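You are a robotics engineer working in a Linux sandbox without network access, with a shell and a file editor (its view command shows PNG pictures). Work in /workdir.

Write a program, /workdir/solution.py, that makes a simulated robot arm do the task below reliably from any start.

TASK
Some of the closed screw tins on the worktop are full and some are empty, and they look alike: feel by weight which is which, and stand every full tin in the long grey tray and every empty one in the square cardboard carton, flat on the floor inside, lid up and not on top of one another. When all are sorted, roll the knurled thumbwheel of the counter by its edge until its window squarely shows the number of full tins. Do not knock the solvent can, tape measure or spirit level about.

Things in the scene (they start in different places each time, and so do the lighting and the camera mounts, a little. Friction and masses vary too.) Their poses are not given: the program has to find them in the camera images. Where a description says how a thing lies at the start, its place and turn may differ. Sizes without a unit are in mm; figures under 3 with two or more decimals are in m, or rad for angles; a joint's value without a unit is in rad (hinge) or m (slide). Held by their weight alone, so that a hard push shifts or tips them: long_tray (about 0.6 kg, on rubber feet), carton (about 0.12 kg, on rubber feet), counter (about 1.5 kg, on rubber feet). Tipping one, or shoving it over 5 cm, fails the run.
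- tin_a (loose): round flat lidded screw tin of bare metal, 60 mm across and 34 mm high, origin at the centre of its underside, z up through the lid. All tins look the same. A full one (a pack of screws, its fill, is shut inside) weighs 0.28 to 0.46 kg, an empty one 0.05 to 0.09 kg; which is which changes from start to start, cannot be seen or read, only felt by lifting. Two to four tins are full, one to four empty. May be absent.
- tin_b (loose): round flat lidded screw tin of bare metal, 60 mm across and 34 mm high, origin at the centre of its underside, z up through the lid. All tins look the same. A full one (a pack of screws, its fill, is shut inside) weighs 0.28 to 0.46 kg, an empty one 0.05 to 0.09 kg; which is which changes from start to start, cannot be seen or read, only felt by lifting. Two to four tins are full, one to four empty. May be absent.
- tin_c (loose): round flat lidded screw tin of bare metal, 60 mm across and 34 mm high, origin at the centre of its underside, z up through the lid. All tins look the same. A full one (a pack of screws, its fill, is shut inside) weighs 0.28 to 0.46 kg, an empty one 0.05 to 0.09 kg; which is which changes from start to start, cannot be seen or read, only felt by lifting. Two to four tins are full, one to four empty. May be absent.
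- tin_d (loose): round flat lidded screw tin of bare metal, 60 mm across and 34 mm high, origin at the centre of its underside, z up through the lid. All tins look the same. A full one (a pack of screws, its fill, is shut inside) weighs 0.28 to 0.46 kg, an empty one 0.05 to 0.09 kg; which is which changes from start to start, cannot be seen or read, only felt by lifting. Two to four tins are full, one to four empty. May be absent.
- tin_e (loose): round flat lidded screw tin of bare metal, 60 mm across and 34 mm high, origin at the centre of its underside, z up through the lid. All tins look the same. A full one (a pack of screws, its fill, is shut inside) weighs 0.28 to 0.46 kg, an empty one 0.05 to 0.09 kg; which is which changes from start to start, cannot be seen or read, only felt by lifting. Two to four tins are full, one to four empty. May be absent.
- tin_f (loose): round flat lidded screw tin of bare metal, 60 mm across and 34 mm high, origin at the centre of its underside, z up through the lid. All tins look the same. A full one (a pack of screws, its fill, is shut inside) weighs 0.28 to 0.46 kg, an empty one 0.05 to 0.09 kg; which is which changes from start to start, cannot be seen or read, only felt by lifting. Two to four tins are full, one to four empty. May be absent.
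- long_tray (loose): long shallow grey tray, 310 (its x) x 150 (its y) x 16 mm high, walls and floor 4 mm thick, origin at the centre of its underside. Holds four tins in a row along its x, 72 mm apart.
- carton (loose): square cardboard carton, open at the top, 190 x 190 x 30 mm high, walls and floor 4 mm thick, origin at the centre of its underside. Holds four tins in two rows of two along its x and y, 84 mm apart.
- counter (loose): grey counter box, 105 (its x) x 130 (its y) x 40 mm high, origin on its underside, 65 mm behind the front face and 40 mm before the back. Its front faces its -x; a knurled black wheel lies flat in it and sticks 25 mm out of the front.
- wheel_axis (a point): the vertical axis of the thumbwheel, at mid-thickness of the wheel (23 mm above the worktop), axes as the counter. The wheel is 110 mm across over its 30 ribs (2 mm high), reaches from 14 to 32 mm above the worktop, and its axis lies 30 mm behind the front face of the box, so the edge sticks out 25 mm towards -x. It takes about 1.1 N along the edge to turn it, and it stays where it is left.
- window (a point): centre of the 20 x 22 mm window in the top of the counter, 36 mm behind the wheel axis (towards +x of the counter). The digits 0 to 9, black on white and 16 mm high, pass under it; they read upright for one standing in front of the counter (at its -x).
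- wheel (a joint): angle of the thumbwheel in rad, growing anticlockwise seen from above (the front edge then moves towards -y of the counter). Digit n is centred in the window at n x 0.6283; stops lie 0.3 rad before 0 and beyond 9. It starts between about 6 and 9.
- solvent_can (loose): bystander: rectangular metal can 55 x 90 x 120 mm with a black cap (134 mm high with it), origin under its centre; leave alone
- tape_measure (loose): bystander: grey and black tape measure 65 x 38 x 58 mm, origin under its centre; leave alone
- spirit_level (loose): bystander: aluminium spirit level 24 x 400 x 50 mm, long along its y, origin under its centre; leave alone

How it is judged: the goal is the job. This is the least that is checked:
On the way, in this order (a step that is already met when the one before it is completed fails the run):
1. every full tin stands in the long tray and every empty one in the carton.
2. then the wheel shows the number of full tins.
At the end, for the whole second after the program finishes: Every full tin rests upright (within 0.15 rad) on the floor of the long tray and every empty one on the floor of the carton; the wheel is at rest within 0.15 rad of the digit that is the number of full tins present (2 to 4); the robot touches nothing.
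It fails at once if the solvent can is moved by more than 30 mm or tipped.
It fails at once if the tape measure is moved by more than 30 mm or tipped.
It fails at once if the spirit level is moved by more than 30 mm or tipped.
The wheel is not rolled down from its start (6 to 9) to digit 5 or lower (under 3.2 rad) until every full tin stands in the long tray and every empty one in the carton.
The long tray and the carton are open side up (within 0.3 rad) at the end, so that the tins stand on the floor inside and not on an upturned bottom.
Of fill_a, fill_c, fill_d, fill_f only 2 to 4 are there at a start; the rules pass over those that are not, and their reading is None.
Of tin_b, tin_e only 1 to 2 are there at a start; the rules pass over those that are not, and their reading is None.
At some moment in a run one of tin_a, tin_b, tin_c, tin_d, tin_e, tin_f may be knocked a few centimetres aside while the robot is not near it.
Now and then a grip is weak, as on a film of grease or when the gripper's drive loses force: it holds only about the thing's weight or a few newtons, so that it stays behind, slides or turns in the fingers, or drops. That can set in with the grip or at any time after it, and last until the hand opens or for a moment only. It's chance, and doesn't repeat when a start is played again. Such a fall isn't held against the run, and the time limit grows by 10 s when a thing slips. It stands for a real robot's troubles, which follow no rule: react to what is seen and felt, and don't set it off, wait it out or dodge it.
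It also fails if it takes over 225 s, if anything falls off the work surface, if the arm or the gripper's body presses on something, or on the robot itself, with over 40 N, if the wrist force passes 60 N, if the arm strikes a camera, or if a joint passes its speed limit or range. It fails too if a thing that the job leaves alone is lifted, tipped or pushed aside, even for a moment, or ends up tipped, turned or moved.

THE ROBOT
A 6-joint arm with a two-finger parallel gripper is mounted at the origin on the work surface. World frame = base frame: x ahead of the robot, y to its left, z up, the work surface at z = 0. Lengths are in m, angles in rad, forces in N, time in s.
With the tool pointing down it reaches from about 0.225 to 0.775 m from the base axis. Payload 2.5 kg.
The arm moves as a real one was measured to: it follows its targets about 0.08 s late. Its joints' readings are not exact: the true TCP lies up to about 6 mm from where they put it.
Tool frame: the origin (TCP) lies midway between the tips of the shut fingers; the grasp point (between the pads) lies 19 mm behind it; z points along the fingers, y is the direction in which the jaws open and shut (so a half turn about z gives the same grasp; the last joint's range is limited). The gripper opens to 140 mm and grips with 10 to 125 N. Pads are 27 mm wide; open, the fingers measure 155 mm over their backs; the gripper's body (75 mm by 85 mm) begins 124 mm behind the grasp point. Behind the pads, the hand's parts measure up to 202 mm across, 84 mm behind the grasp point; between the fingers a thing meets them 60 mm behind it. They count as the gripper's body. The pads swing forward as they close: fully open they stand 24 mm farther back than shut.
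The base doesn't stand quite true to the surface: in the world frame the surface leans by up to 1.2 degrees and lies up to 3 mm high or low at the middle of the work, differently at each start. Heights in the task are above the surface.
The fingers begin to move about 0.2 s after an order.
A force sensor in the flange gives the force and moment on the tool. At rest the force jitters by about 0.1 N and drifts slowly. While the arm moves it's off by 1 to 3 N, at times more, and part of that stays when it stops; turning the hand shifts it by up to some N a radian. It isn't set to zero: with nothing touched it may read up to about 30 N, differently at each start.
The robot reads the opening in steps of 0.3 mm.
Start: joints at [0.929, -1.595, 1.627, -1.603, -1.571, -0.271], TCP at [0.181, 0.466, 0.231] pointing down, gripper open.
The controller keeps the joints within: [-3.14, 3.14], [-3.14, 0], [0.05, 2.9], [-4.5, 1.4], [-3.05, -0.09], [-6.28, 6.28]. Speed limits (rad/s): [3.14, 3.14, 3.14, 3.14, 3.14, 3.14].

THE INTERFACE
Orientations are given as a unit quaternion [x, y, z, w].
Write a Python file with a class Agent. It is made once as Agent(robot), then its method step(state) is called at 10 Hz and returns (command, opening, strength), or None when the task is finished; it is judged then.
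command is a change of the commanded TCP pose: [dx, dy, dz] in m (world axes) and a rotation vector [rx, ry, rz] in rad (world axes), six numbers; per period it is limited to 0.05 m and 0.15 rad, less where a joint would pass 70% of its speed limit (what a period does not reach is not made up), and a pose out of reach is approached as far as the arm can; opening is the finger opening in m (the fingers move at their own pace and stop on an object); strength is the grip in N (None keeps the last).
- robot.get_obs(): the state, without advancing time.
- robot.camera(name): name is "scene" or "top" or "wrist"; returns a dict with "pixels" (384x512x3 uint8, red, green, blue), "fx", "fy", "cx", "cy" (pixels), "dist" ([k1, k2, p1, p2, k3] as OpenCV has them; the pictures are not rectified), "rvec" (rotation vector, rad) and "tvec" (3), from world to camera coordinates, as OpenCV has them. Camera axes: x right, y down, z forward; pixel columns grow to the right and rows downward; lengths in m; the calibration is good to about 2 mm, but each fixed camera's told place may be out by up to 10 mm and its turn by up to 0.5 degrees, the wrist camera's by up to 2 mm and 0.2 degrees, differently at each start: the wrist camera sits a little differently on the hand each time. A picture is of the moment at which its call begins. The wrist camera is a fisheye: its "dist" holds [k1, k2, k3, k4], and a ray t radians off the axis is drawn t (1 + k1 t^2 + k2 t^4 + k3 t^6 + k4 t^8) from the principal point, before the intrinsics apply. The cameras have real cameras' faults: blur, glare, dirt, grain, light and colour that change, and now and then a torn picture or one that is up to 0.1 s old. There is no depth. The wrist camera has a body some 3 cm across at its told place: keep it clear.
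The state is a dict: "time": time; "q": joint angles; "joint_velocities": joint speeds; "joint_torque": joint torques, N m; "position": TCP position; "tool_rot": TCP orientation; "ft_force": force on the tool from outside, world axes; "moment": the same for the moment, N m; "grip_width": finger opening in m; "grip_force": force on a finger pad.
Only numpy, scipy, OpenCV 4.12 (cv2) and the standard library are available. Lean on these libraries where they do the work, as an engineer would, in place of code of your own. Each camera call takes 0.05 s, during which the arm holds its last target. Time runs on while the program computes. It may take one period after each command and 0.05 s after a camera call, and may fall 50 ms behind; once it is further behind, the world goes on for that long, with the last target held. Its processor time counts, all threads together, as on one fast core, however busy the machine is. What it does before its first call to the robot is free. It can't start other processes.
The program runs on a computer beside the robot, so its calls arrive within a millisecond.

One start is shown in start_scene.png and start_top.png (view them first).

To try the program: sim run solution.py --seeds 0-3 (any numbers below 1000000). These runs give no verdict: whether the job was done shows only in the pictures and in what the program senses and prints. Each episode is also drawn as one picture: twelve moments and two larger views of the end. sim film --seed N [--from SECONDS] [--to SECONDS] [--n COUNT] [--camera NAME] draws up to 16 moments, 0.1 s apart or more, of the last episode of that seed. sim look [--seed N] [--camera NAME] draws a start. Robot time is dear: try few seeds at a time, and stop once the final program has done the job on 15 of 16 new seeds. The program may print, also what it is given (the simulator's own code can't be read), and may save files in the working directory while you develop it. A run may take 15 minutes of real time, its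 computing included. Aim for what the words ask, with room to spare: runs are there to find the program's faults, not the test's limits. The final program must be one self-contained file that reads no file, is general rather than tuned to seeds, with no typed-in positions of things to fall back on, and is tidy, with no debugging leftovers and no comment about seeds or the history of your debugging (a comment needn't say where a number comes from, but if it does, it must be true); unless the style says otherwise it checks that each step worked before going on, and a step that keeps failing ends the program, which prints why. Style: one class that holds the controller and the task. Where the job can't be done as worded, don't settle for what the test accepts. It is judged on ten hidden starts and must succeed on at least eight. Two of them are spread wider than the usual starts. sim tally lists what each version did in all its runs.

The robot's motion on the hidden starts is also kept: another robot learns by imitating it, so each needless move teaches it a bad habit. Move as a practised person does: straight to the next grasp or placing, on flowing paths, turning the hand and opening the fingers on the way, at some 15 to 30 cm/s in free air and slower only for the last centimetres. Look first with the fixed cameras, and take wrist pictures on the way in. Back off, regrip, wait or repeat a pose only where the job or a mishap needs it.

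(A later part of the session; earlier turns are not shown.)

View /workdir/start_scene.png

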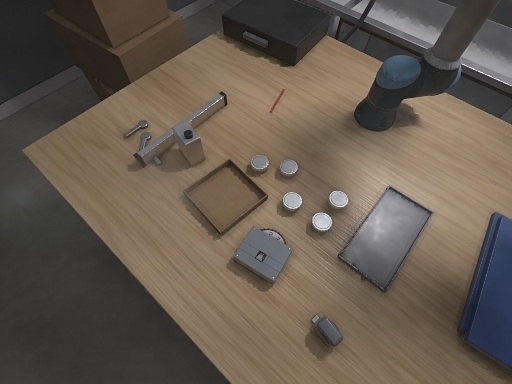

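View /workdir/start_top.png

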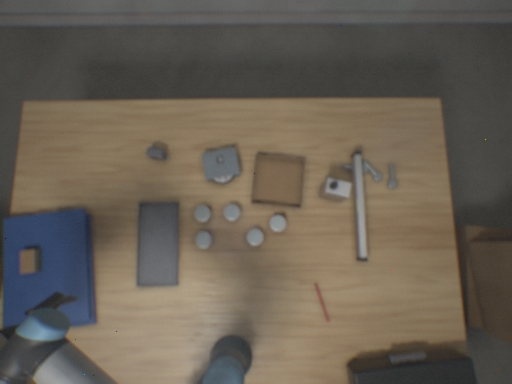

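```bash
cd /workdir && cp solution.py dev/solution_before_tidy.py && mv dev/build.sh dev/build.sh.old && cat > solution.py <<'E'
"""Sort screw tins by weight, then dial the number of full ones on a thumbwheel counter.

The fixed cameras give a first map of the worktop, and wrist pictures taken on the way in refine
it. Each tin is weighed from the joint torques as it is lifted and is set down by touch. The wheel
is rolled with the side of the shut fingers while the wrist camera reads its digits.

Places on the worktop are complex numbers x + iy, and a pose of the hand, which always points
down, is [x, y, z, yaw]. Lengths are in m, angles in rad and forces in N. A `spread` is the
standard deviation of an estimate.
"""
from collections import deque
from types import SimpleNamespace

import cv2
import numpy as np
from scipy import fft, ndimage, optimize
from scipy.spatial.transform import Rotation

cv2.setNumThreads(1)

# The things
TIN_RADIUS, TIN_HEIGHT = 0.030, 0.034
FULL_WEIGHT = 1.8               # midway between the heaviest empty and the lightest full tin
WALL = 0.004                    # thickness of the containers' walls and floors
WHEEL_RADIUS, WHEEL_TOP = 0.055, 0.032
WHEEL_SETBACK = 0.030           # from the counter's front to the wheel's axis
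BOX_MIDDLE = 0.0225             # from the wheel's axis to the middle of the counter's box
WINDOW = 0.036                  # from the wheel's axis to the window
DIGIT_STEP = np.pi / 5

# The robot
PERIOD = 0.1
REACH = 0.77
FOREARM = 0.392
PAD_HALF_WIDTH = 0.0135
SURVEY_SPREAD = 0.012           # of a place that only the fixed cameras have seen

# Handling the tins
SPEED, RISE_SPEED, TOUCH_SPEED, TURN_SPEED = 0.28, 0.20, 0.013, 1.3
TRAVEL_HEIGHT = 0.075
GRIP = 16.0
GRASP_OPENING, RELEASE_OPENING = 0.088, 0.076
GRASP_DEPTH = 0.023             # of the TCP below the lid
GRIPPED_WIDTH = 0.054, 0.0613   # range of the opening with one tin, and nothing else, in the grip
HEFT = 0.036                    # a tin that stays behind has left the fingers after this lift
ATTEMPTS = 4

# Rolling the wheel
ROLL_HEIGHT = 0.015
TOUCH_RADIUS = WHEEL_RADIUS + PAD_HALF_WIDTH
APPROACH_GAP, STAND_OFF = 0.016, 0.005
ROLL_BEARING = 0.70             # the fingers stay this near the middle of the wheel's free edge
ROLL_PRESSURE = 2.4             # on a finger pad
DIAL_TOLERANCE = 0.06


# ------------------------------------------------------------------------------------------ shapes

def circle(radius, count):
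    """Points and outward normals of a circle."""
    normals = np.exp(2j * np.pi * np.arange(count) / count)
    return radius * normals, normals


def rectangle(length, width, middle=0.0, spacing=0.006):
    """Points and outward normals of a rectangle."""
    points, normals = [], []
    for normal, depth, span in ((1, length, width), (1j, width, length),
                                (-1, length, width), (-1j, width, length)):
        along = np.linspace(-0.45, 0.45, round(span / spacing)) * span
        points += list(middle + normal * (depth / 2 + 1j * along))
        normals += [normal] * len(along)
    return np.array(points), np.array(normals, complex)


def counter_outline(with_wheel):
    """Where the counter's box, and its wheel if wanted, border on the wood, about the axis."""
    box, box_normals = rectangle(0.105, 0.130, BOX_MIDDLE)
    rim, rim_normals = circle(WHEEL_RADIUS - 0.002, 56)
    on_box = (box_normals != -1) | (abs(box.imag) > 0.048)
    on_rim = (rim.real < -WHEEL_SETBACK) & with_wheel
    return np.r_[box[on_box], rim[on_rim]], np.r_[box_normals[on_box], rim_normals[on_rim]]


def shape(outline, height, symmetry=np.pi, grey=True):
    """The outline of a thing's top: if `grey` it is found by colour, else by any edge."""
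    return SimpleNamespace(points=outline[0], normals=outline[1], height=height,
                           symmetry=symmetry, grey=grey)


TIN = shape(circle(TIN_RADIUS, 48), TIN_HEIGHT)
TIN_BY_EDGE = shape(circle(TIN_RADIUS, 48), TIN_HEIGHT, grey=False)
COUNTER_LID = shape(counter_outline(False), 0.040)
SHAPES = {
    "tray": shape(rectangle(0.310, 0.150, spacing=0.01), 0.016),
    "counter": shape(counter_outline(True), 0.040, 2 * np.pi),
    "carton": shape(np.hstack([rectangle(side, side, spacing=0.011) for side in (0.190, 0.182)]),
                    0.030, np.pi / 2, grey=False),
    "level": shape(rectangle(0.024, 0.400), 0.050),
    "can": shape(rectangle(0.055, 0.090), 0.120),
    "tape": shape(rectangle(0.060, 0.036), 0.058),
}
CAP_HEIGHT = 0.014
SLOTS = {"tray": np.array([-0.108, -0.036, 0.036, 0.108], complex),
         "carton": 0.042 * np.array([1 + 1j, 1 - 1j, -1 + 1j, -1 - 1j])}


def half_size(outline):
    """Half the length and half the width of an outline."""
    return complex(abs(outline.points.real).max(), abs(outline.points.imag).max())


def box_distance(local, half):
    """Signed distance of points from a box about the origin."""
    dx, dy = abs(local.real) - np.real(half), abs(local.imag) - np.imag(half)
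    return np.hypot(np.maximum(dx, 0), np.maximum(dy, 0)) + np.minimum(np.maximum(dx, dy), 0)


def to_local(thing, places):
    return (places - thing.pos) * np.exp(-1j * thing.yaw)


def to_world(thing, local):
    return thing.pos + local * np.exp(1j * thing.yaw)


def distance_from(thing, places):
    """Signed distance of places from a thing's footprint."""
    return box_distance(to_local(thing, places), half_size(SHAPES[thing.name]))


def make_grid(middle, rows, columns, cell):
    """Places on a square lattice; x grows with the row and y with the column."""
    x, y = np.ogrid[:rows, :columns]
    return middle + cell * (x - rows // 2 + 1j * (y - columns // 2))


def pad_lift(opening):
    """How far the finger tips stand behind the TCP, taking them to swing on 100 mm links."""
    return 0.1 * (1 - np.sqrt(1 - (5 * opening - 0.05) ** 2))


def hand_parts(opening):
    """The gripper as upright rods: places in the tool frame, heights of their feet, radii."""
    gap, lift = opening / 2, pad_lift(opening)
    rods = [(x + 1j * (gap + 0.004), lift, 0.004) for x in np.linspace(-0.0105, 0.0105, 5)]
    rods += [(1j * (gap + 0.005), lift + 0.040, 0.016), (1j * (gap + 0.020), lift + 0.060, 0.019),
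             (0.050j, 0.095, 0.022), (0.015j, 0.135, 0.045)]
    return rods + [(-place, foot, radius) for place, foot, radius in rods]


# ---------------------------------------------------------------------------------------- pictures

def make_view(picture):
    """A picture as layers (log brightness, log blue over red, usable) with its calibration."""
    rotation = Rotation.from_rotvec(picture["rvec"]).as_matrix()
    colour = cv2.log(cv2.GaussianBlur(picture["pixels"].astype(np.float32), (0, 0), 0.7) + 12)
    red, green, blue = cv2.split(colour)
    usable = cv2.erode(np.float32(blue - red < 0.55), np.ones((5, 5)))
    eye = -rotation.T @ picture["tvec"]
    return SimpleNamespace(
        layers=cv2.merge([(red + green + blue) / 3, blue - red, usable]), rotation=rotation,
        nadir=complex(*eye[:2]), altitude=eye[2], dist=np.asarray(picture["dist"], float),
        lens=cv2.fisheye if len(picture["dist"]) == 4 else cv2,
        matrix=np.array([[picture["fx"], 0, picture["cx"]], [0, picture["fy"], picture["cy"]],
                         [0, 0, 1]]))


def project(view, places, z):
    """Pixel coordinates of places at height z."""
    offset = places - view.nadir
    rays = np.stack(np.broadcast_arrays(offset.real, offset.imag, z - view.altitude), -1)
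    pixels, _ = view.lens.projectPoints((rays @ view.rotation.T).reshape(-1, 1, 3), np.zeros(3),
                                        np.zeros(3), view.matrix, view.dist)
    return pixels.reshape(*rays.shape[:-1], 2).astype(np.float32)


def sample(view, places, z):
    """The view's layers at a 2-d array of places at height z."""
    return cv2.remap(view.layers, project(view, places, z), None, cv2.INTER_LINEAR)


def plan_view(view, grid, z):
    """The view's layers on a lattice at height z."""
    cell, corner = abs(grid[1, 0] - grid[0, 0]), grid[0, 0] - view.nadir
    to_ray = view.rotation @ [[0, cell, corner.real], [cell, 0, corner.imag],
                              [0, 0, z - view.altitude]]
    maps = view.lens.initUndistortRectifyMap(view.matrix, view.dist, np.linalg.inv(to_ray),
                                             np.eye(3), grid.shape[::-1], cv2.CV_32FC1)
    return cv2.remap(view.layers, *maps, cv2.INTER_LINEAR)


def hide(view, places, z):
    """Mark the pixels within the hull of some points as unusable."""
    hull = cv2.convexHull(np.int32(project(view, places, z).reshape(-1, 2)))
    usable = cv2.fillConvexPoly(view.layers[..., 2].copy(), hull, 0)
    view.layers[..., 2] = cv2.polylines(usable, [hull], True, 0, 2)


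def hide_hand(view, pose, opening):
    """Hide the gripper's parts, each given by sections (half depth, inner y, outer y, height)."""
    gap, lift = opening / 2, pad_lift(opening)
    pad = [(0.015, gap - 0.001, gap + 0.009, lift), (0.015, gap - 0.001, gap + 0.012, lift + 0.06)]
    links = [(0.016, gap, gap + 0.036, lift + 0.066), (0.016, 0.005, 0.062, 0.150)]
    body = [(0.021, 0.0, 0.066, 0.148), (0.032, 0.0, 0.066, 0.185)]
    for sections in (pad, links, body):
        x, y, z = np.array([(x, y, up) for depth, inner, outer, up in sections
                            for x in (-depth, depth) for y in (inner, outer)]).T
        for side in (-1j, 1j):
            hide(view, complex(*pose[:2]) + (x + side * y) * np.exp(1j * pose[3]), pose[2] + z)


def edge_field(plan, grey):
    """Edge directions as complex numbers of size up to one.

    They point from grey to wood, or else are those of any edge with the angle doubled.
    """
    slope = (cv2.Sobel(plan, -1, 0, 1) + 1j * cv2.Sobel(plan, -1, 1, 0)) / 8
    usable = cv2.erode(plan[..., 2], np.ones((3, 3))) > 0.99
    if grey:
        return -slope[..., 1] / np.hypot(abs(slope[..., 1]), 0.04) * usable
    doubled = slope[..., 0] ** 2 + 4 * slope[..., 1] ** 2
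    return doubled / (abs(doubled) + 8 * np.median(abs(doubled)) + 1e-5) * usable


def match_outline(views, grid, outline, z, yaws=(0.0,)):
    """How well the outline agrees with the views' edges, for each yaw and place of a lattice."""
    cell = abs(grid[1, 0] - grid[0, 0])
    spectrum = fft.fft2(sum(edge_field(plan_view(view, grid, z), outline.grey) for view in views))
    scores = []
    for turn in np.exp(1j * np.asarray(yaws)):
        at, normals = outline.points * turn / cell, outline.normals * turn
        kernel = np.zeros(grid.shape, np.complex64)
        np.add.at(kernel, (np.rint(at.real).astype(int), np.rint(at.imag).astype(int)),
                  normals if outline.grey else normals ** 2)
        scores.append(fft.ifft2(spectrum * fft.fft2(kernel).conj()).real)
    return np.array(scores) / (len(outline.points) * len(views))


def peaks(grid, score, least):
    """Places of the local maxima above `least`, best first."""
    found = (score == ndimage.maximum_filter(score, 9)) & (score > least)
    return grid[found][np.argsort(-score[found])]


def fit_outline(view, outline, pos, yaw, z, reach, rescale=False):
    """Fit an outline to the edges within `reach` of a guess.

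    With `rescale`, its apparent size gives its height. `seen` is the share of the outline that
    is visible, and `quality` the share of that which lies on an edge.
    """
    step = 0.0007
    offsets = np.arange(-reach - 0.006, reach + 0.006, step)
    points, normals = outline.points * np.exp(1j * yaw), outline.normals * np.exp(1j * yaw)
    profiles = sample(view, pos + points[:, None] + normals[:, None] * offsets, z)
    usable = ndimage.minimum_filter1d(profiles[..., 2], 7, axis=1) > 0.99
    slope = ndimage.gaussian_filter1d(profiles, 1.2, axis=1, order=1) * usable[..., None]
    edges = -slope[..., 1] if outline.grey else np.hypot(slope[..., 0], 2 * slope[..., 1])
    edges = np.tanh(edges / (np.percentile(edges.max(1), 70) + 1e-4))

    # How far each point moves along its normal as the outline shifts in x and y, turns and grows.
    size = abs(points).mean()
    lever = points * normals.conj() / size
    effect = np.c_[normals.real, normals.imag, -lever.imag, lever.real * rescale]

    def along(values, changes, every=1):
        columns = (changes @ effect[::every].T - offsets[0]) / step
        rows = np.broadcast_to(np.arange(0, len(points), every), columns.shape)
        return ndimage.map_coordinates(values, [rows, columns], order=1)

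    shifts = np.arange(-reach, reach + step, 0.002)
    turns = np.linspace(-0.005, 0.005, 5) if abs(lever.imag).max() > 0.01 else [0.0]
    starts = np.stack(np.meshgrid(shifts, shifts, turns, [0.0]), -1).reshape(-1, 4)
    start = starts[along(edges, starts, 1 + len(points) // 70).mean(1).argmax()]
    change = optimize.minimize(
        lambda x: 100 * (x[2:] @ x[2:]) - along(edges, x).mean(), start, method="Nelder-Mead",
        options={"initial_simplex": start + 0.0015 * np.eye(5, 4), "xatol": 1e-4, "fatol": 0.01}).x
    scale = 1 + rescale * change[3] / size
    seen = along(np.float32(usable), change) > 0.5
    return SimpleNamespace(
        pos=view.nadir + (pos + complex(*change[:2]) - view.nadir) / scale,
        z=view.altitude + (z - view.altitude) / scale, yaw=yaw + change[2] / size,
        seen=seen.mean(), quality=(along(edges, change) > 0.4).sum() / max(seen.sum(), 1))


# ---------------------------------------------------------------------------------- finding things

WORKTOP = make_grid(0.53, 160, 288, 0.005)


def view_mismatch(first, second):
    """How far the first view puts the tins from where the second does."""
    a, b = (np.float32(np.maximum(match_outline([view], WORKTOP, TIN, TIN_HEIGHT)[0], 0) ** 3)
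            for view in (first, second))
    agreement = cv2.matchTemplate(a, b[9:-9, 9:-9], cv2.TM_CCORR)
    return make_grid(0j, *agreement.shape, 0.005).flat[agreement.argmax()]


def find_tins(views):
    """Places where the fixed cameras see something more like a tin than the tape measure."""
    tape = SHAPES["tape"]
    oblong = match_outline(views, WORKTOP, tape, tape.height, np.arange(8) * np.pi / 8).max(0)
    score = match_outline(views, WORKTOP, TIN, TIN_HEIGHT)[0]
    lead = score - ndimage.maximum_filter(oblong, 7)
    return [place for place in peaks(WORKTOP, score, 0.7) if lead[WORKTOP == place] > 0.12]


def find_things(views, tin_places):
    """The best match of each shape in turn, on the part of the worktop not yet accounted for."""
    free = (abs(WORKTOP[..., None] - np.array(tin_places)) > 0.04).all(-1)
    things = {}
    for name, outline in SHAPES.items():
        count = int(outline.symmetry * abs(outline.points).max() / 0.012)
        yaws = np.arange(count) * outline.symmetry / count
        scores = match_outline(views, WORKTOP, outline, outline.height, yaws) * free
        turn, row, column = np.unravel_index(scores.argmax(), scores.shape)
        if scores.max() < (0.55 if outline.grey else 0.35):
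            continue
        fits = [fit_outline(view, outline, WORKTOP[row, column], yaws[turn], outline.height, 0.006)
                for view in views]
        things[name] = SimpleNamespace(name=name, pos=np.mean([fit.pos for fit in fits]),
                                       yaw=np.mean([fit.yaw for fit in fits]), spread=SURVEY_SPREAD)
        free &= distance_from(things[name], WORKTOP) > 0.01
    return things


def fit_tin(view, outline, place, z):
    """Fit a lid near a place. The fit is `sure` if it needs no known tin to vouch for it."""
    fit = fit_outline(view, outline, place, 0.0, z, 0.003, rescale=True)
    patch = make_grid(fit.pos, 64, 64, 0.0015)
    fit.roundness = match_outline([view], patch, TIN_BY_EDGE, fit.z)[0, 30:35, 30:35].max()
    fit.grey = outline.grey
    if fit.grey:
        # Lens flares are round and pale too, but much fainter than a lid.
        rings = sample(view, fit.pos + np.outer([0.8, 1.2], TIN.points), fit.z)
        inside, outside = np.median(rings[..., 1], 1)
        fit.sure = fit.quality > 0.8 and fit.roundness + inside - outside > 0.7
    else:
        fit.sure = fit.roundness > 0.56
    return fit


def spot_tins(view, searches):
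    """Fits of the tins near the camera's foot, best first, sought as (outline, lid height)."""
    grid = make_grid(view.nadir, 160, 160, 0.003)
    fits = []
    for outline, z in searches:
        score = match_outline([view], grid, outline, z)[0] * (abs(grid - view.nadir) < 0.21)
        for place in peaks(grid, score, 0.5 if outline.grey else 0.38)[:7]:
            fit = fit_tin(view, outline, place, z)
            likely = fit.sure or (fit.grey and fit.quality > 0.65)
            if likely and fit.seen > 0.6 and abs(fit.z - z) < 0.022:
                fits.append(fit)
    fits.sort(key=lambda fit: fit.sure + fit.roundness + 0.2 * fit.grey, reverse=True)
    pixels = [project(view, np.array([fit.pos]), fit.z) for fit in fits]
    return [fit for k, fit in enumerate(fits)
            if all(np.linalg.norm(pixels[k] - better) > 15 for better in pixels[:k])]


def new_tin(place):
    """What is known of a tin."""
    return SimpleNamespace(
        pos=place, spread=SURVEY_SPREAD,
        origin=place,               # where it last stood before it was lifted
        seen=-1.0,                  # when the wrist camera last saw it
        full=None, lost=False, attempts=0,
        fallen=False, raised=0.0,   # a fallen tin may lie raised on something else
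        bad_yaws=[],                # of the grasps that have failed
        offset=0.0, hang=0.0,       # when held: how far its underside is before and below the TCP
        slide=0.0)                  # and how far it has slid down since


def fuse(thing, place, spread):
    """Merge a measured place into a thing's, or adopt it if it has moved. Returns its weight."""
    known = thing.spread ** 2 + 0.001 ** 2
    if abs(place - thing.pos) > 0.004 + 2.5 * np.sqrt(known + spread ** 2):
        known = 1.0
    gain = known / (known + spread ** 2)
    thing.pos += gain * (place - thing.pos)
    thing.spread = spread * np.sqrt(gain)
    return gain


# ------------------------------------------------------------------------------- reading the wheel

WHEEL_ANGLES = np.arange(-0.3, 9 * DIGIT_STEP + 0.3, 0.01)


def standardise(rows):
    """Rows scaled so that their dot products are correlations."""
    rows = rows - rows.mean(-1, keepdims=True)
    return rows / (np.linalg.norm(rows, axis=-1, keepdims=True) + 1e-6)


def dial_templates(places):
    """The ink of the seven-segment digits at places about the axis, for each of WHEEL_ANGLES."""
    def pixels(points):
        return np.float32(250 + np.stack([points.imag, points.real], -1) / 0.0002)

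    strokes = {"a": (1 + 1j, 1 - 1j), "b": (1 - 1j, -1j), "c": (-1j, -1 - 1j),
               "d": (-1 - 1j, -1 + 1j), "e": (-1 + 1j, 1j), "f": (1j, 1 + 1j), "g": (1j, -1j)}
    digits = "abcdef bc abdeg abcdg bcfg acdfg acdefg abc abcdefg abcdfg".split()
    ink = np.zeros((500, 500), np.float32)
    for digit, segments in enumerate(digits):
        ends = np.array([strokes[segment] for segment in segments])
        ends = (WINDOW + 0.0073 * ends.real + 0.0035j * ends.imag) / np.exp(1j * digit * DIGIT_STEP)
        cv2.polylines(ink, np.int32(pixels(ends).round()), False, 1.0, 7)
    turned = pixels(places * np.exp(-1j * WHEEL_ANGLES)[:, None])
    return standardise(cv2.remap(cv2.GaussianBlur(ink, (0, 0), 3), turned, None, cv2.INTER_LINEAR))


FACE = make_grid(0j, 140, 100, 0.0008)
FACE_FRONT = (FACE.real < -0.0335) & (abs(FACE) < 0.0465)
FACE_WINDOW = (abs(FACE.real - WINDOW - 0.001) < 0.0085) & (abs(FACE.imag) < 0.009)
FRONT_TEMPLATES = dial_templates(FACE[FACE_FRONT])
WINDOW_TEMPLATES = dial_templates(FACE[FACE_WINDOW])


def read_wheel(view, counter, surface):
    """How well the digits in front of the box and in its window fit each of WHEEL_ANGLES."""
    lid = fit_outline(view, COUNTER_LID, counter.pos, counter.yaw, surface + COUNTER_LID.height,
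                      0.006, rescale=True)
    brightness = sample(view, to_world(lid, FACE), lid.z - COUNTER_LID.height + WHEEL_TOP)[..., 0]
    ink = cv2.morphologyEx(brightness, cv2.MORPH_BLACKHAT,
                           cv2.getStructuringElement(cv2.MORPH_ELLIPSE, (5, 5)))
    shifted = np.array([np.roll(ink, (dx, dy), (0, 1))
                        for dx in range(-3, 4) for dy in range(-2, 3)])
    front = FRONT_TEMPLATES @ standardise(shifted[:, FACE_FRONT]).T
    window = WINDOW_TEMPLATES @ standardise(shifted[:, FACE_WINDOW]).T
    return (0.6 * front + 0.4 * window).max(1)


# ------------------------------------------------------------------------------------------- paths

def ease(change, steps, delay=0):
    """Steps that make up a change of pose, speeding up and slowing down smoothly."""
    from_end = np.minimum(np.arange(steps), np.arange(steps)[::-1]) + 0.5
    speeds = np.sin(np.pi / 2 * np.minimum(from_end / min(4, steps / 2), 1))
    return np.outer(np.r_[np.zeros(delay), speeds / speeds.sum()], change)


def steps_for(distance, speed):
    """Number of eased steps in which a distance is covered at no more than `speed`."""
    cruising = abs(distance) / speed / PERIOD
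    return int(np.ceil(max(3, min(cruising + 3, 1.57 * cruising + 1))))


def blend(*moves):
    """Moves that start together, added into one."""
    total = np.zeros((max(map(len, moves)), 4))
    for move in moves:
        total[:len(move)] += move
    return total


def arch(start, goal, height, overlap):
    """Steps up to `height`, across and down to the goal, the three overlapping in time."""
    rise, fall, across = height - start[2], height - goal[2], (goal - start) * [1, 1, 0, 1]
    up, down = steps_for(rise, RISE_SPEED), steps_for(fall, 0.7 * RISE_SPEED)
    over = max(steps_for(np.hypot(*across[:2]), SPEED), steps_for(across[3], TURN_SPEED))
    leave = round(up * (1 - overlap)) if rise > 0.005 else 0
    sink = max(leave + over - round(0.7 * overlap * down), leave)
    if fall > 0.09 and overlap > 0.5:       # from high up, glide down while crossing
        sink = max(leave + over + 4 - down, 0)
    return blend(ease([0, 0, rise, 0], up), ease(across, over, leave),
                 ease([0, 0, -fall, 0], down, sink))


def hand_pose(pos, z, yaw):
    return np.stack(np.broadcast_arrays(np.real(pos), np.imag(pos), z, yaw), -1)


def nearest_turn(yaw, to, period):
    """The angle equal to `yaw`, give or take whole periods, that lies nearest to `to`."""
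    return to + (yaw - to + period / 2) % period - period / 2


# ------------------------------------------------------------------------------------------- agent

class Agent:
    """Runs the task as a generator that yields one change of pose in each period."""

    def __init__(self, robot):
        self.robot = robot
        self.state = None
        self.pose = None                    # as commanded
        self.queue = np.zeros((0, 4))       # steps still to be commanded
        self.forces = deque(maxlen=7)       # the latest upward forces on the hand
        self.opening = GRASP_OPENING
        self.things = {}
        self.tins = []
        self.held = None
        self.camera_shifts = np.zeros(2, complex)   # corrections of the fixed cameras' places
        self.aligned = False                # whether these include the wrist camera's findings
        self.wheel = None                   # its angle
        self.bearing = self.radius = None   # of the hand about the wheel
        self.runout = 0.0                   # change of the touching radius with the bearing
        # Normal equations of the worktop's height and slopes, starting from a level guess.
        self.plane_weights = np.diag([0.006 ** -2, 0.014 ** -2, 0.014 ** -2])
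        self.plane_sums = np.zeros(3)
        self.task = self.run()

    def step(self, state):
        self.state = state
        self.forces.append(state["ft_force"][2])
        try:
            dx, dy, dz, turn = next(self.task)
        except StopIteration:
            return None
        except RuntimeError as reason:
            print("Giving up:", reason)
            return None
        return [dx, dy, dz, 0.0, 0.0, turn], self.opening, GRIP

    def run(self):
        self.pose = self.measured_pose()
        self.survey()
        while waiting := self.unsorted_tins():
            tin = min(waiting, key=self.pick_cost)
            if tin.attempts > ATTEMPTS:
                raise RuntimeError(f"the tin at {tin.pos:.3f} could not be sorted")
            tin.attempts += 1
            if (yield from self.pick(tin)):
                yield from self.place(tin)
        count = sum(tin.full for tin in self.tins)
        if not 2 <= count <= 4:
            raise RuntimeError(f"{count} tins felt full, but two to four are")
        yield from self.dial(count)
        print(f"Sorted {len(self.tins)} tins, {count} of them full; "
              f"the counter shows {self.wheel / DIGIT_STEP:.2f}.")

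    # ------------------------------------------------------------------------ picking and weighing

    def unsorted_tins(self):
        """Tins not yet in their container; when none is left, the fixed cameras look for strays."""
        if all(map(self.is_sorted, self.tins)):
            self.look_for_strays()
        return [tin for tin in self.tins if not self.is_sorted(tin)]

    def is_sorted(self, tin):
        if tin.full is None or tin.lost or tin.raised:
            return False
        # Resting on the tray's low wall hardly shows in a lid's height, so ask for more room there.
        margin = TIN_RADIUS + (0.008 if tin.fallen and tin.full else -0.005)
        return self.container_at(tin.pos, margin) is self.home(tin)

    def home(self, tin):
        return self.things["tray" if tin.full else "carton"]

    def pick_cost(self, tin):
        """A fallen tin comes first, then near ones that leave room for the fingers."""
        cramped = max(0.008 - self.choose_grasp(tin).room, 0)
        return abs(tin.pos - self.place_now()) + 30 * cramped - 2 * tin.fallen

    def pick(self, tin):
        """Grasp a tin, lift it and weigh it. Returns whether it is in the hand."""
        if tin.lost:
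            yield from self.search(tin)
            tin.fallen &= bool(tin.raised or abs(tin.pos - tin.origin) > 0.010)
            if tin.lost or self.is_sorted(tin):
                tin.fallen = False
                return False
        if not (yield from self.reach_for(tin)):
            return False
        if not self.aligned:
            self.align_survey()
        for _ in range(2):
            tare = yield from self.close_on_tin()
            if tare is not None:
                break
            print("The grip did not take.")
            yield from self.let_go()
        else:
            tin.bad_yaws.append(self.pose[3])
            return False
        self.held = tin
        tin.origin, tin.slide = tin.pos, 0.0
        tin.offset = ((tin.pos - self.place_now()) * np.exp(-1j * self.pose[3])).real
        tin.hang = self.pose[2] - self.lid_height(tin) + TIN_HEIGHT
        yield from self.move([0, 0, HEFT, 0])
        weight = (yield from self.steady_load()) - tare
        if not self.holding():
            print("The tin stayed behind.")
            self.lose_tin()
            return False
        return (yield from self.judge(tin, weight))

    def reach_for(self, tin):
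        """Bring the open fingers round a tin. Returns whether it is seen between them."""
        grasp, started = self.choose_grasp(tin), self.state["time"]
        creep = 0.022 if tin.fallen or tin.bad_yaws or grasp.room < 0.004 else 0.0

        def aim():
            nonlocal grasp
            grasp = self.choose_grasp(tin, grasp)
            return self.grasp_pose(tin, grasp.yaw, grasp.depth - creep), grasp.opening

        outcome = yield from self.travel(aim, tin)
        if creep and outcome == "arrived":
            outcome = yield from self.creep_down(self.pose[2] - creep, 1.5 * TOUCH_SPEED)
        yield from self.tick()
        if outcome == "blocked" or self.state["grip_force"] > 0.5:
            print("The fingers met something on the way down.")
            tin.bad_yaws.append(grasp.yaw)
            yield from self.move([0, 0, 0.03, 0])
            return False
        self.look()
        tin.lost = tin.seen < started
        return not tin.lost and abs(tin.pos - self.place_now()) < 0.010

    def close_on_tin(self):
        """Close the fingers. Returns the arm's load before they move, or None on a poor grip."""
        self.opening, wide, loads = 0.0, self.state["grip_width"], []
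        for _ in range(8):
            yield from self.tick()
            width, force = self.state["grip_width"], self.state["grip_force"]
            if width > wide - 0.002 or not loads:
                loads.append(self.load())
            elif GRIPPED_WIDTH[0] < width < GRIPPED_WIDTH[1] and force > 0.6 * GRIP:
                return np.mean(loads)
        return None

    def steady_load(self):
        """The arm's load once it has come to rest."""
        yield from self.tick()
        self.look()
        loads = []
        for _ in range(3):
            yield from self.tick()
            loads.append(self.load())
            if not self.holding():
                break
        return np.median(loads)

    def load(self):
        """The weight at the end of the forearm, from the torques at its two ends.

        The offset that each movement leaves in the flange sensor is too large for weighing.
        """
        torque, q = self.state["joint_torque"], self.state["q"]
        return (torque[3] - torque[2]) / (FOREARM * np.cos(q[1] + q[2]))

    def judge(self, tin, weight):
        """Class a lifted tin, or put it back if its weight is in doubt. Returns if it is held."""
        weighed = f"The tin at {tin.origin:.3f} weighs {weight:.2f} N:"
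        doubtful = abs(weight - FULL_WEIGHT) < 0.4 and tin.attempts < 3
        if doubtful or not -0.3 < weight < 5.5:
            print(weighed, "weighing it again.")
            yield from self.move([0, 0, 0.003 + tin.slide - HEFT, 0])
            yield from self.let_go()
            return False
        tin.full = bool(weight > FULL_WEIGHT)
        print(weighed, "full." if tin.full else "empty.")
        return True

    def holding(self):
        return self.state["grip_width"] > 2 * TIN_RADIUS - 0.010

    def lose_tin(self):
        """Note that the held tin has fallen."""
        tin, self.held, self.opening = self.held, None, GRASP_OPENING
        tin.pos, tin.lost, tin.fallen, tin.raised = self.place_now(), True, True, 0.0

    def search(self, tin):
        """Find a tin that is not where it was thought to be: from here, then from ever higher."""
        for height, back in ((0.0, 0.0), (0.11, 0.02), (0.15, 0.08), (0.20, 0.16)):
            if height:
                spot = tin.pos - back * np.exp(1j * self.pose[3])
                spot *= np.clip(abs(spot), 0.28, REACH) / abs(spot)
                self.queue = self.route(hand_pose(spot, height, self.pose[3]), self.opening)
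                yield from self.finish()
            yield from self.open_fingers(self.opening)
            self.look()
            if tin.lost and height:
                self.look_for_strays()
            if not tin.lost:
                return
        if tin.seen >= 0:
            raise RuntimeError(f"the tin lost near {tin.pos:.3f} is not to be seen upright; "
                               "it may have fallen on its side")
        print(f"There is no tin at {tin.pos:.3f} after all.")
        self.tins = [other for other in self.tins if other is not tin]

    # -------------------------------------------------------------------------------- setting down

    def place(self, tin):
        """Carry the held tin to a free place in its container and set it down."""
        box, choice, blocked = self.home(tin), None, []

        def aim():
            nonlocal choice
            choice = self.free_place(box, blocked, choice)
            return self.place_pose(box, *choice) + [0, 0, self.touch_gap(box), 0], 2 * TIN_RADIUS

        for _ in range(ATTEMPTS):
            outcome = yield from self.travel(aim, box)
            floor = self.place_pose(box, *choice)[2]
            if outcome == "arrived":
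                outcome = yield from self.creep_down(floor - 0.016, TOUCH_SPEED)
            if not self.holding():
                print("The tin slipped out of the fingers.")
                self.lose_tin()
                return
            if outcome == "slipped":
                print("The grip has weakened, but the tin is still there.")
                continue
            early = self.state["position"][2] - floor
            if early < 0.024:
                break
            print("The tin met something above the floor.")
            blocked.append(choice[0])
            choice = None
            yield from self.move([0, 0, 0.03, 0])
            self.look()
        else:
            raise RuntimeError(f"the tin could not be set down in the {box.name}")
        as_expected = outcome == "blocked" and -0.011 < early < 0.009
        tin.pos = self.place_now() + tin.offset * np.exp(1j * self.pose[3])
        if not as_expected:
            print(f"The tin was let go {1000 * early:.0f} mm off the expected height: checking it.")
        elif not tin.fallen and not tin.slide:
            self.note_height(self.plane_terms(tin.pos) - self.plane_terms(tin.origin),
                             early + self.surface(tin.pos) - self.surface(tin.origin), 0.001)
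        tin.raised, tin.spread, tin.bad_yaws = 0.0, 0.003, []
        tin.lost = tin.fallen = not as_expected
        yield from self.let_go()

    def let_go(self):
        """Open the fingers just clear of the tin and look at it."""
        self.held = None
        yield from self.open_fingers(RELEASE_OPENING)
        self.look()

    def open_fingers(self, opening):
        self.opening = opening
        for _ in range(15):
            yield from self.tick()
            if self.state["grip_width"] > opening - 0.008:
                return
        raise RuntimeError("the fingers do not open")

    # ------------------------------------------------------------------------------------ the wheel

    def dial(self, digit):
        """Roll the wheel with the side of the shut fingers until the window shows `digit`."""
        low, high = yield from self.reach_for_wheel()
        touching = False
        for _ in range(20):
            rest = digit * DIGIT_STEP - self.look_at_wheel()
            room = np.clip(self.bearing + rest, low, high) - self.bearing
            new_stroke = abs(room) < min(abs(rest) - 0.02, (high - low) / 2)
            if abs(rest) < DIAL_TOLERANCE and not touching:
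                away = self.roll_pose(self.bearing, self.radius + 0.015) + [0, 0, 0.04, 0]
                yield from self.move(away - self.pose)
                return
            if abs(rest) < (DIAL_TOLERANCE if new_stroke else DIAL_TOLERANCE / 2):
                yield from self.swing(0.0)
                touching = False
                continue
            if new_stroke:
                end = low if rest < 0 else high
                start = np.clip(end - 1.15 * rest - 0.1 * np.sign(rest), low, high)
                yield from self.swing(start - self.bearing)
            yield from self.press_on_wheel()
            yield from self.roll(np.clip(self.bearing + rest, low, high) - self.bearing)
            touching = True
        raise RuntimeError(f"the wheel shows {self.wheel / DIGIT_STEP:.2f} and not {digit}")

    def reach_for_wheel(self):
        """Bring the shut fingers beside the wheel. Returns the span of bearings they may sweep."""
        counter = self.things["counter"]
        counter.spread = max(counter.spread, 0.006)     # let the close views to come count most
        bearings = np.linspace(-ROLL_BEARING, ROLL_BEARING, 15)
        self.radius = TOUCH_RADIUS + APPROACH_GAP
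        free = self.clearance(self.roll_pose(bearings, self.radius), 0.0) > 0.007
        spans, count = ndimage.label(free)
        if not count:
            raise RuntimeError("there is no room for the fingers at the wheel")
        low, high = bearings[spans == 1 + np.bincount(spans)[1:].argmax()][[0, -1]]
        self.bearing = high
        outcome = yield from self.travel(lambda: (self.roll_pose(high, self.radius), 0.0), counter)
        if outcome != "arrived":
            raise RuntimeError("the fingers met something on the way down to the wheel")
        self.look()
        self.radius = TOUCH_RADIUS + STAND_OFF
        yield from self.move(self.roll_pose(self.bearing, self.radius) - self.pose)
        return low, high

    def roll_pose(self, bearing, radius):
        """The hand facing the wheel's axis from `radius` away; bearing 0 is the counter's front."""
        counter = self.things["counter"]
        yaw = nearest_turn(counter.yaw, 0.0, 2 * np.pi) + bearing
        return hand_pose(counter.pos - radius * np.exp(1j * yaw),
                         self.surface(counter.pos) + ROLL_HEIGHT, yaw)

    def orbit(self, turn, outward):
        """Move round the wheel's edge and away from it for one period."""
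        self.bearing += turn
        self.radius += outward + self.runout * turn
        yield from self.tick(self.roll_pose(self.bearing, self.radius) - self.pose)

    def press_on_wheel(self):
        """Move in until the pads feel the wheel."""
        while self.state["grip_force"] < 0.3:
            if self.radius < TOUCH_RADIUS - 0.014:
                raise RuntimeError("the fingers do not feel the wheel")
            yield from self.orbit(0.0, -0.0007)

    def roll(self, turn):
        """Carry the wheel's edge round by `turn` under a light pressure, learning the runout."""
        first_radius = self.radius
        for change in ease([turn], steps_for(turn, 0.8))[:, 0]:
            yield from self.press_on_wheel()
            excess = np.clip(self.state["grip_force"] - ROLL_PRESSURE, -2.0, 4.0)
            self.runout = np.clip(self.runout + 0.006 * excess * change, -0.008, 0.008)
            yield from self.orbit(change, 0.00016 * excess)
        if abs(turn) > 0.8:
            self.runout = (self.radius - first_radius) / turn
        self.wheel += turn
        yield from self.tick()

    def swing(self, turn):
        """Come off the wheel; if `turn` is not zero, go round by that much and close in again."""
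        steps = ease([0, STAND_OFF, 0, 0], 3)
        if turn:
            count = steps_for(turn, TURN_SPEED)
            steps = blend(steps, ease([turn, 0, 0, 0], count, 2),
                          ease([0, 0.002 - STAND_OFF, 0, 0], 3, count))
        for change in steps:
            yield from self.orbit(*change[:2])

    # ------------------------------------------------------------------------------------- planning

    def grasp_pose(self, tin, yaw, depth):
        return hand_pose(tin.pos, self.lid_height(tin) - depth, yaw)

    def choose_grasp(self, tin, keep=None):
        """A grasp with room for the fingers that needs little turning; `keep` if it will do."""
        def room_at(yaw, opening, depth):
            # The fingers must pass on the way down and must not catch anything else in closing.
            poses = self.grasp_pose(tin, yaw, depth)
            closed = self.clearance(poses, 2 * TIN_RADIUS, tin) - 0.001
            return np.minimum(self.clearance(poses, opening, tin), np.where(closed < 0, closed, 1))

        if keep and room_at(keep.yaw, keep.opening, keep.depth) > min(0.006, keep.room - 0.002):
            return keep
        yaws = np.arange(-1.9, 1.95, 0.1)
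        effort = 0.004 * abs(yaws - self.pose[3]) + 0.003 * abs(yaws)
        for bad in tin.bad_yaws:
            effort += 0.02 * (abs(nearest_turn(yaws - bad, 0.0, np.pi)) < 0.35)
        grasps = []
        for opening, depth, drawback in ((GRASP_OPENING, GRASP_DEPTH, 0.0),
                                         (RELEASE_OPENING, GRASP_DEPTH, 0.006),
                                         (RELEASE_OPENING, 0.6 * GRASP_DEPTH, 0.012)):
            room = room_at(yaws, opening, depth)
            merit = np.minimum(room, 0.018) + 3 * np.minimum(room - 0.005, 0) - effort - drawback
            best = merit.argmax()
            grasps.append(SimpleNamespace(yaw=yaws[best], opening=opening, depth=depth,
                                          room=room[best], merit=merit[best]))
        return max(grasps, key=lambda grasp: grasp.merit)

    def place_pose(self, box, local, yaw):
        """The hand's pose when the held tin stands at a place on the container's floor."""
        spot = to_world(box, local)
        return hand_pose(spot - self.held.offset * np.exp(1j * yaw),
                         self.surface(spot) + WALL + self.held.hang, yaw)

    def free_place(self, box, blocked, keep=None):
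        """A place in the container and a yaw with room for tin and hand; `keep` if it will do."""
        def room_at(local, yaw):
            # The fingers must pass on the way down; in opening they may just brush something.
            poses = self.place_pose(box, local, yaw)
            return np.minimum(self.clearance(poses, 2 * TIN_RADIUS),
                              self.clearance(poses, RELEASE_OPENING) + 0.004)

        if keep and room_at(*keep) > 0.004:
            return keep
        anywhere = make_grid(0j, 25, 13, 0.010).ravel()
        anywhere = anywhere[distance_from(box, to_world(box, anywhere)) < -TIN_RADIUS - WALL]
        for places, turns in ((SLOTS[box.name], 16), (anywhere, 8)):
            yaws = box.yaw + np.pi * np.arange(turns) / turns
            yaws = nearest_turn(yaws, 0.3 * self.pose[3], np.pi)
            local, yaw = (each.ravel() for each in np.meshgrid(places, yaws))
            room, spots = room_at(local, yaw), to_world(box, local)
            for place in blocked:
                room[abs(local - place) < 0.04] = -0.01
            finger_room = self.clearance(self.place_pose(box, local, yaw), RELEASE_OPENING,
                                         loaded=False)
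            merit = (3 * np.minimum(room, 0.008) + np.minimum(finger_room, 0.014)
                     - 0.0015 * abs(yaw - self.pose[3]) - 0.03 * abs(spots - self.place_now())
                     - np.maximum(abs(spots) - REACH + 0.03, 0) / 4)
            best = merit.argmax()
            if room[best] > 0.006:
                break
        if room[best] < 0:
            raise RuntimeError(f"there is no room left in the {box.name}")
        return local[best], yaw[best]

    def touch_gap(self, box):
        """How far above the floor the held tin slows to a creep: more while that is less sure."""
        terms = self.plane_terms(box.pos) - self.plane_terms(self.held.origin)
        spread = np.sqrt(terms @ np.linalg.solve(self.plane_weights, terms))
        return 0.003 + 1.3 * spread + max(self.held.slide, 0.008 * self.held.fallen)

    def obstacles(self, ignore):
        """All things as rounded blocks: middle, yaw, half size, rounding and top."""
        blocks = [(tin.pos, 0.0, 0j, TIN_RADIUS, self.lid_height(tin)) for tin in self.tins
                  if tin is not ignore and tin is not self.held and not tin.lost]
        for name, thing in self.things.items():
            half, top = half_size(SHAPES[name]), self.surface(thing.pos) + SHAPES[name].height
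            if name in SLOTS:
                walls = [(side * (half.real - WALL / 2), 1j * half.imag) for side in (-1, 1)]
                walls += [(side * (half.imag - WALL / 2), half.real + 0j) for side in (-1j, 1j)]
                blocks += [(to_world(thing, middle), thing.yaw, size, WALL / 2, top)
                           for middle, size in walls]
            elif name == "counter":
                blocks += [(to_world(thing, BOX_MIDDLE), thing.yaw, half - BOX_MIDDLE, 0.0, top),
                           (thing.pos, 0.0, 0j, WHEEL_RADIUS, top)]
            else:
                top += CAP_HEIGHT * (name == "can")
                blocks.append((thing.pos, thing.yaw, half, 0.008, top))
        return blocks

    def clearance(self, poses, opening, ignore=None, loaded=True):
        """The least distance of the hand, and of the tin in it, from all things at each pose."""
        rods = hand_parts(opening)
        if self.held and loaded:
            rods.append((self.held.offset, -self.held.hang - self.held.slide, TIN_RADIUS))
        middle, yaw, half, rounding, top = map(np.array, zip(*self.obstacles(ignore)))
        place, foot, radius = (np.array(each)[:, None] for each in zip(*rods))
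        x, y, z, turn = np.moveaxis(poses, -1, 0)[..., None, None]
        local = (x + 1j * y + place * np.exp(1j * turn) - middle) * np.exp(-1j * yaw)
        beside = box_distance(local, half) - rounding - radius
        return np.maximum(beside, z + foot - top).min((-1, -2))

    def route(self, goal, opening, ignore=None):
        """The queue, followed by the lowest and roundest arch to the goal that keeps clear."""
        start = self.pose + self.queue.sum(0)
        narrow = min(opening, self.state["grip_width"])
        wanted = min(0.016, self.clearance(np.array([start, goal]), narrow, ignore).min() - 0.002)
        floor = max(self.surface(complex(*start[:2])), self.surface(complex(*goal[:2])))
        best, most = None, -np.inf
        lowest = 0.045 if np.hypot(*(goal - start)[:2]) < 0.012 else TRAVEL_HEIGHT
        for height in (lowest, 0.10, 0.13, 0.17):
            for overlap in (0.7, 0.45, 0.2):
                steps = arch(start, goal, max(floor + height, start[2], goal[2]), overlap)
                path = start + np.cumsum(np.repeat(steps / 2, 2, axis=0), 0)
                from_ends = np.minimum(*(np.hypot(*(path - end)[:, :2].T) for end in (start, goal)))
                needed = np.minimum(wanted + from_ends / 4, 0.016)
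                spare = (self.clearance(path, narrow, ignore) - needed).min()
                if spare >= 0:
                    return blend(self.queue, steps)
                if spare > most + 0.001:
                    best, most = steps, spare
        return blend(self.queue, best)

    # --------------------------------------------------------------------------------------- moving

    def measured_pose(self):
        x_axis = Rotation.from_quat(self.state["tool_rot"]).apply([1.0, 0.0, 0.0])
        return np.r_[self.state["position"], np.arctan2(x_axis[1], x_axis[0])]

    def place_now(self):
        return complex(*self.state["position"][:2])

    def tick(self, extra=(0.0, 0.0, 0.0, 0.0)):
        """Command the next queued step, and `extra`, for one period."""
        change = self.queue[:1].sum(0) + extra
        self.queue, self.pose = self.queue[1:], self.pose + change
        yield change

    def finish(self):
        while len(self.queue):
            yield from self.tick()

    def move(self, change):
        self.queue = ease(change, steps_for(np.linalg.norm(change[:3]), RISE_SPEED))
        yield from self.finish()

    def travel(self, aim, target):
        """Arch over to the pose and opening that `aim()` gives, looking on the way in.

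        Returns "arrived", "blocked" if something pushes the hand up, or "slipped" if the grip on
        the held tin gives way.
        """
        astray = np.linalg.norm(self.state["position"] - self.pose[:3]) > 0.003
        if astray and abs(np.asarray(self.state["joint_velocities"])).max() < 0.003:
            self.pose[:3] = self.state["position"]      # what was out of reach is not made up
        goal, opening = aim()
        self.queue = self.route(goal, opening, target)
        firm = False
        looks = [0.20, 0.07, 0.035] if self.held or target.spread > 0.006 else [0.07, 0.035]
        while len(self.queue):
            was_firm, firm = firm, self.state["grip_force"] > 0.4 * GRIP
            sinking = self.queue[:2, 2].min() < -0.002
            if self.held and (not self.holding() or (sinking and was_firm and not firm)):
                return (yield from self.flinch())
            if not self.held and self.pose[2] > self.surface(self.place_now()) + 0.044:
                self.opening = opening
            left = (goal - self.pose)[:3]
            if np.hypot(*left[:2]) < 0.02 and self.queue[0, 2] < 0 and self.pushed_up(7.0):
                return (yield from self.stop_sinking())
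            if looks and np.linalg.norm(left) < looks[0] and self.queue[0, 2] < 0.002:
                looks = [each for each in looks if each <= np.linalg.norm(left)]
                self.look()
                old_goal, (goal, opening) = goal, aim()
                if not self.bend_path(goal - old_goal, goal[2]):
                    self.queue = np.outer([0.6, 0.25], self.queue[:1].sum(0))
                    self.queue, looks = self.route(goal, opening, target), [0.035]
            yield from self.tick()
        return "arrived"

    def bend_path(self, change, goal_height):
        """Shift the end of the queued path. Returns False if it is too low by now to do that."""
        heights = self.pose[2] + np.cumsum(self.queue[:, 2])
        steps_left = int((heights > goal_height + 0.028).sum())
        if np.hypot(*change[:2]) + 0.05 * abs(change[3]) > 0.006 + 0.005 * steps_left:
            return False
        self.queue = blend(self.queue, ease(change * [1, 1, 0, 1], max(steps_left, 3)),
                           ease(change * [0, 0, 1, 0], max(len(self.queue), 3)))
        return True

    def creep_down(self, lowest, speed):
        """Sink slowly until something is felt. Returns as `travel` does."""
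        while not self.held or self.holding():
            if self.pushed_up(3.0):
                return (yield from self.stop_sinking())
            if self.pose[2] < lowest + speed * PERIOD / 2:
                return "arrived"
            yield from self.tick([0, 0, -speed * PERIOD, 0])
        return (yield from self.flinch())

    def pushed_up(self, threshold):
        return self.forces[-1] - np.median(self.forces) > threshold

    def stop_sinking(self):
        self.queue = self.queue[:0]
        yield from self.tick([0, 0, self.state["position"][2] - self.pose[2], 0])
        return "blocked"

    def flinch(self):
        """Brake and draw up at once, so that the closing fingers do not land on a fallen tin."""
        self.queue = np.outer([0.7, 0.4, 0.15], self.queue[:1].sum(0) * [1, 1, 0, 1])
        yield from self.tick([0, 0, max(self.state["position"][2] - self.pose[2], 0) + 0.008, 0])
        yield from self.finish()
        return "slipped"

    # ---------------------------------------------------------------------------------- the worktop

    @staticmethod
    def plane_terms(place):
        return np.array([1.0, np.real(place) - 0.5, np.imag(place)])

    def surface(self, places):
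        """The worktop's height."""
        height, along_x, along_y = np.linalg.solve(self.plane_weights, self.plane_sums)
        return height + along_x * (np.real(places) - 0.5) + along_y * np.imag(places)

    def note_height(self, terms, height, spread):
        """Add a measured height, or difference of heights, to the fit of the worktop's plane."""
        self.plane_weights += np.outer(terms, terms) / spread ** 2
        self.plane_sums += terms * height / spread ** 2

    def container_at(self, place, margin):
        """The container on whose floor a place lies, at least `margin` from the walls, or None."""
        for name in SLOTS:
            if distance_from(self.things[name], place) < -WALL - margin:
                return self.things[name]
        return None

    def standing_height(self, place):
        """The height of the lid of a tin that stands at a place."""
        return self.surface(place) + TIN_HEIGHT + WALL * bool(self.container_at(place, 0))

    def lid_height(self, tin):
        return self.standing_height(tin.pos) + tin.raised

    def can_be_tin(self, place):
        """False for round marks on the bystanders and for places out of reach."""
        return abs(place) < REACH + 0.06 and all(
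            distance_from(thing, place) > 0.01
            for name, thing in self.things.items() if name in ("level", "can", "tape"))

    # ---------------------------------------------------------------------------- the fixed cameras

    def fixed_views(self):
        return [make_view(self.robot.camera(name)) for name in ("top", "scene")]

    def corrected(self, views):
        for view, shift in zip(views, self.camera_shifts):
            view.nadir += shift
        return views

    def survey(self):
        """Find all things, taking fresh pictures if some are missing."""
        for _ in range(ATTEMPTS):
            views = self.fixed_views()
            self.camera_shifts = view_mismatch(*views) * np.array([-0.5, 0.5])
            places = find_tins(self.corrected(views))
            self.things = find_things(views, places)
            self.tins = [new_tin(place) for place in places if self.can_be_tin(place)]
            missing = [name for name in ("tray", "carton", "counter") if name not in self.things]
            if not missing and 3 <= len(self.tins) <= 6:
                return
        raise RuntimeError(f"the cameras show {len(self.tins)} tins and miss {missing}")

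    def align_survey(self):
        """Shift what only the fixed cameras have seen by their error at the other tins."""
        errors = [tin.pos - tin.origin for tin in self.tins
                  if tin.spread < 0.005 and abs(tin.pos - tin.origin) < 2 * SURVEY_SPREAD]
        shift = sum(errors) / (len(errors) + 0.3)
        for thing in [*self.things.values(), *self.tins]:
            if thing.spread == SURVEY_SPREAD:
                thing.pos += shift
        self.camera_shifts += shift
        self.aligned = True

    def look_for_strays(self):
        """Take up tins that are seen where none is known to be."""
        for place in filter(self.can_be_tin, find_tins(self.corrected(self.fixed_views()))):
            if all(tin.lost or abs(tin.pos - place) > 0.04 for tin in self.tins):
                lost = [tin for tin in self.tins if tin.lost]
                if lost:
                    lost[0].pos, lost[0].spread, lost[0].lost = place, SURVEY_SPREAD, False
                elif not self.container_at(place, 0):
                    self.tins.append(new_tin(place))

    # ----------------------------------------------------------------------------- the wrist camera

    def wrist_view(self):
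        self.state = self.robot.get_obs()
        view = make_view(self.robot.camera("wrist"))
        hide_hand(view, self.measured_pose(), self.state["grip_width"])
        return view

    def look_at_wheel(self):
        """Read the wheel's angle; between look-alike digits the expected angle decides."""
        counter = self.things["counter"]
        expected = np.maximum(WHEEL_ANGLES, 6 * DIGIT_STEP) if self.wheel is None else self.wheel
        doubt = np.clip(0.1 * (abs(WHEEL_ANGLES - expected) - 0.25), 0, 0.12)
        scores = []
        for _ in range(6):
            scores.append(read_wheel(self.wrist_view(), counter, self.surface(counter.pos)) - doubt)
            score = np.mean(scores[-3:], 0)
            angle = WHEEL_ANGLES[score.argmax()]
            lead = score.max() - score[abs(WHEEL_ANGLES - angle) > 0.15].max()
            if score.max() > 0.55 and (lead > 0.04 or len(scores) > 2):
                self.wheel = angle
                return angle
        raise RuntimeError("the digits on the wheel cannot be read")

    def look(self):
        """Take a wrist picture and bring all that it shows up to date."""
        view, pose = self.wrist_view(), self.measured_pose()
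        # A picture may be stale, so it counts for less the faster the hand moves.
        lag = self.pose - pose
        spread = 0.0012 + 0.5 * (np.linalg.norm(lag[:3]) + 0.08 * abs(lag[3]))
        if self.held:
            self.see_held_tin(view, pose)
        can = self.things.get("can")
        if can and abs(can.pos - view.nadir) < 0.25:
            top = SHAPES["can"]
            hide(view, to_world(can, top.points), top.height + np.array([[0], [CAP_HEIGHT]]))
        for name in ("counter", "tray", "carton"):
            thing = self.things[name]
            fit = self.see_thing(view, thing, spread)
            if fit and thing.spread < 0.004 < spread:
                # A thing whose place is well known tells where the picture was really taken.
                view.nadir += thing.pos - fit.pos
                spread = 0.004
        self.see_tins(view, spread)

    def see_held_tin(self, view, pose):
        """Note if the held tin has slid down the pads, and hide it from further searches."""
        tin = self.held
        place = complex(*pose[:2]) + tin.offset * np.exp(1j * pose[3])
        lid = pose[2] - tin.hang + TIN_HEIGHT
        fit = fit_outline(view, TIN_BY_EDGE, place, 0.0, lid, 0.008)
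        # Seen from the side-mounted camera, a lower lid seems to lie nearer to the camera's foot.
        slide = ((fit.pos - place) / (view.nadir - place)).real * (view.altitude - lid)
        if fit.quality > 0.7 and slide > 0.007:
            tin.slide = max(tin.slide, min(slide, 0.02))
        hide(view, place + 1.1 * TIN.points, np.array([[lid], [lid - TIN_HEIGHT]]))

    def see_thing(self, view, thing, spread):
        """Refine a thing's pose if it is in good view. Returns the fit, or None."""
        distance = abs(thing.pos - view.nadir)
        if distance > 0.24:
            return None
        outline = COUNTER_LID if thing.name == "counter" else SHAPES[thing.name]
        reach = np.clip(2 * np.hypot(thing.spread, spread), 0.008, 0.024)
        fit = fit_outline(view, outline, thing.pos, thing.yaw,
                          self.surface(thing.pos) + outline.height, reach)
        if fit.seen < 0.5 or fit.quality < (0.6 if outline.grey else 0.3):
            return None
        spread += 0.015 * distance + 0.004 * (1 - fit.quality)
        thing.yaw += fuse(thing, fit.pos, spread) * (fit.yaw - thing.yaw)
        return fit

    def see_tins(self, view, spread):
        """Match the tins in view with the known ones; a knocked or lost tin is found again here."""
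        tins = [tin for tin in self.tins if tin is not self.held]
        lid = self.surface(view.nadir) + TIN_HEIGHT
        searches = [(TIN, lid)]
        if any(tin.lost or tin.fallen for tin in tins):
            searches += [(TIN, lid + 0.025)]
            searches += [(TIN_BY_EDGE, lid + up) for up in (WALL, 0.02, 0.038)]
        elif abs(self.things["tray"].pos - view.nadir) < 0.3:
            searches += [(TIN_BY_EDGE, lid + WALL)]
        fits = [fit for fit in spot_tins(view, searches) if self.can_be_tin(fit.pos)]
        # Each fit goes to one of the tins, or to none at a cost of 0.09.
        costs = np.full((len(fits), len(tins) + len(fits)), 0.09)
        for row, fit in enumerate(fits):
            costs[row, :len(tins)] = [self.mismatch(tin, fit) for tin in tins]
        for row, column in zip(*optimize.linear_sum_assignment(costs)):
            fit = fits[row]
            plain = fit.grey and fit.quality > 0.95 and fit.roundness > 0.7 and spread < 0.005
            if column < len(tins):
                self.update_tin(tins[column], fit, spread + 0.015 * abs(fit.pos - view.nadir))
            elif plain and fit.sure and len(self.tins) < 6 and not self.container_at(fit.pos, 0):
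                print(f"Another tin stands at {fit.pos:.3f}.")
                self.tins.append(new_tin(fit.pos))

    def mismatch(self, tin, fit):
        """The cost of taking a fit for a tin: about the distance it would have had to move."""
        gap = np.hypot(abs(fit.pos - tin.pos), 0.5 * (fit.z - self.lid_height(tin)))
        if gap < 0.008 and not tin.lost:
            return gap
        if not fit.sure:
            return 1.0
        if tin.lost:
            return 0.015 + gap / 8
        standing = fit.roundness > 0.65 and abs(fit.z - self.standing_height(fit.pos)) < 0.012
        return gap if fit.grey or tin.fallen or standing else 1.0

    def update_tin(self, tin, fit, spread):
        if tin.lost:
            tin.spread, tin.lost = 0.1, False
        weight = fuse(tin, fit.pos, spread)
        tin.seen = self.state["time"]
        if not fit.sure:
            return
        above = fit.z - self.standing_height(tin.pos)
        if tin.fallen:
            if weight > 0.3:
                tin.raised = above if above > 0.006 else 0.0
        elif fit.grey and abs(above) < 0.015:
            height = self.surface(tin.pos) + above
            self.note_height(self.plane_terms(tin.pos), height, 0.002 + spread)
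E
awk 'length>100{print FILENAME": "FNR": "length}' solution.py; wc -l solution.py; python3 -m pyflakes solution.py 2>&1 | head
cd dev; cat > reg.py <<'E'
import sys,copy,time
from common import *
O={};exec(open('solution_before_tidy.py').read(),O)
N={};exec(open('../solution.py').read(),N)
print('templates',abs(O['FACE_TEMPLATES'][0]-N['FRONT_TEMPLATES']).max(),abs(O['FACE_TEMPLATES'][1]-N['WINDOW_TEMPLATES']).max())
print(N['half_size'](N['SHAPES']['counter'])-N['BOX_MIDDLE'])
def replay(M,p):
    class R:
        def camera(s,n): return p['cam']
        def get_obs(s): return p['state']
    a=M['Agent'](R());a.__dict__.update(copy.deepcopy(p['before']));a.look();return a
for s in sys.argv[1:]:
    log,pics,fin=run(s);out=[]
    for p in pics:
        if p['name']!='wrist' or p['before']['wheel'] is not None: continue
        a,b=replay(O,p),replay(N,p)
        if len(a.tins)!=len(b.tins): out.append('COUNT@%.1f'%p['state']['time'])
        for k,(t,u) in enumerate(zip(a.tins,b.tins)):
            if abs(t.pos-u.pos)>1e-5 or t.seen!=u.seen: out.append('%d@%.1f:%.1f'%(k,p['state']['time'],1e3*abs(t.pos-u.pos)))
        for n in a.things:
            if abs(a.things[n].pos-b.things[n].pos)>1e-6: out.append(n)
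    print(s,*out)
E
python3 reg.py $(seq 24 48)
```

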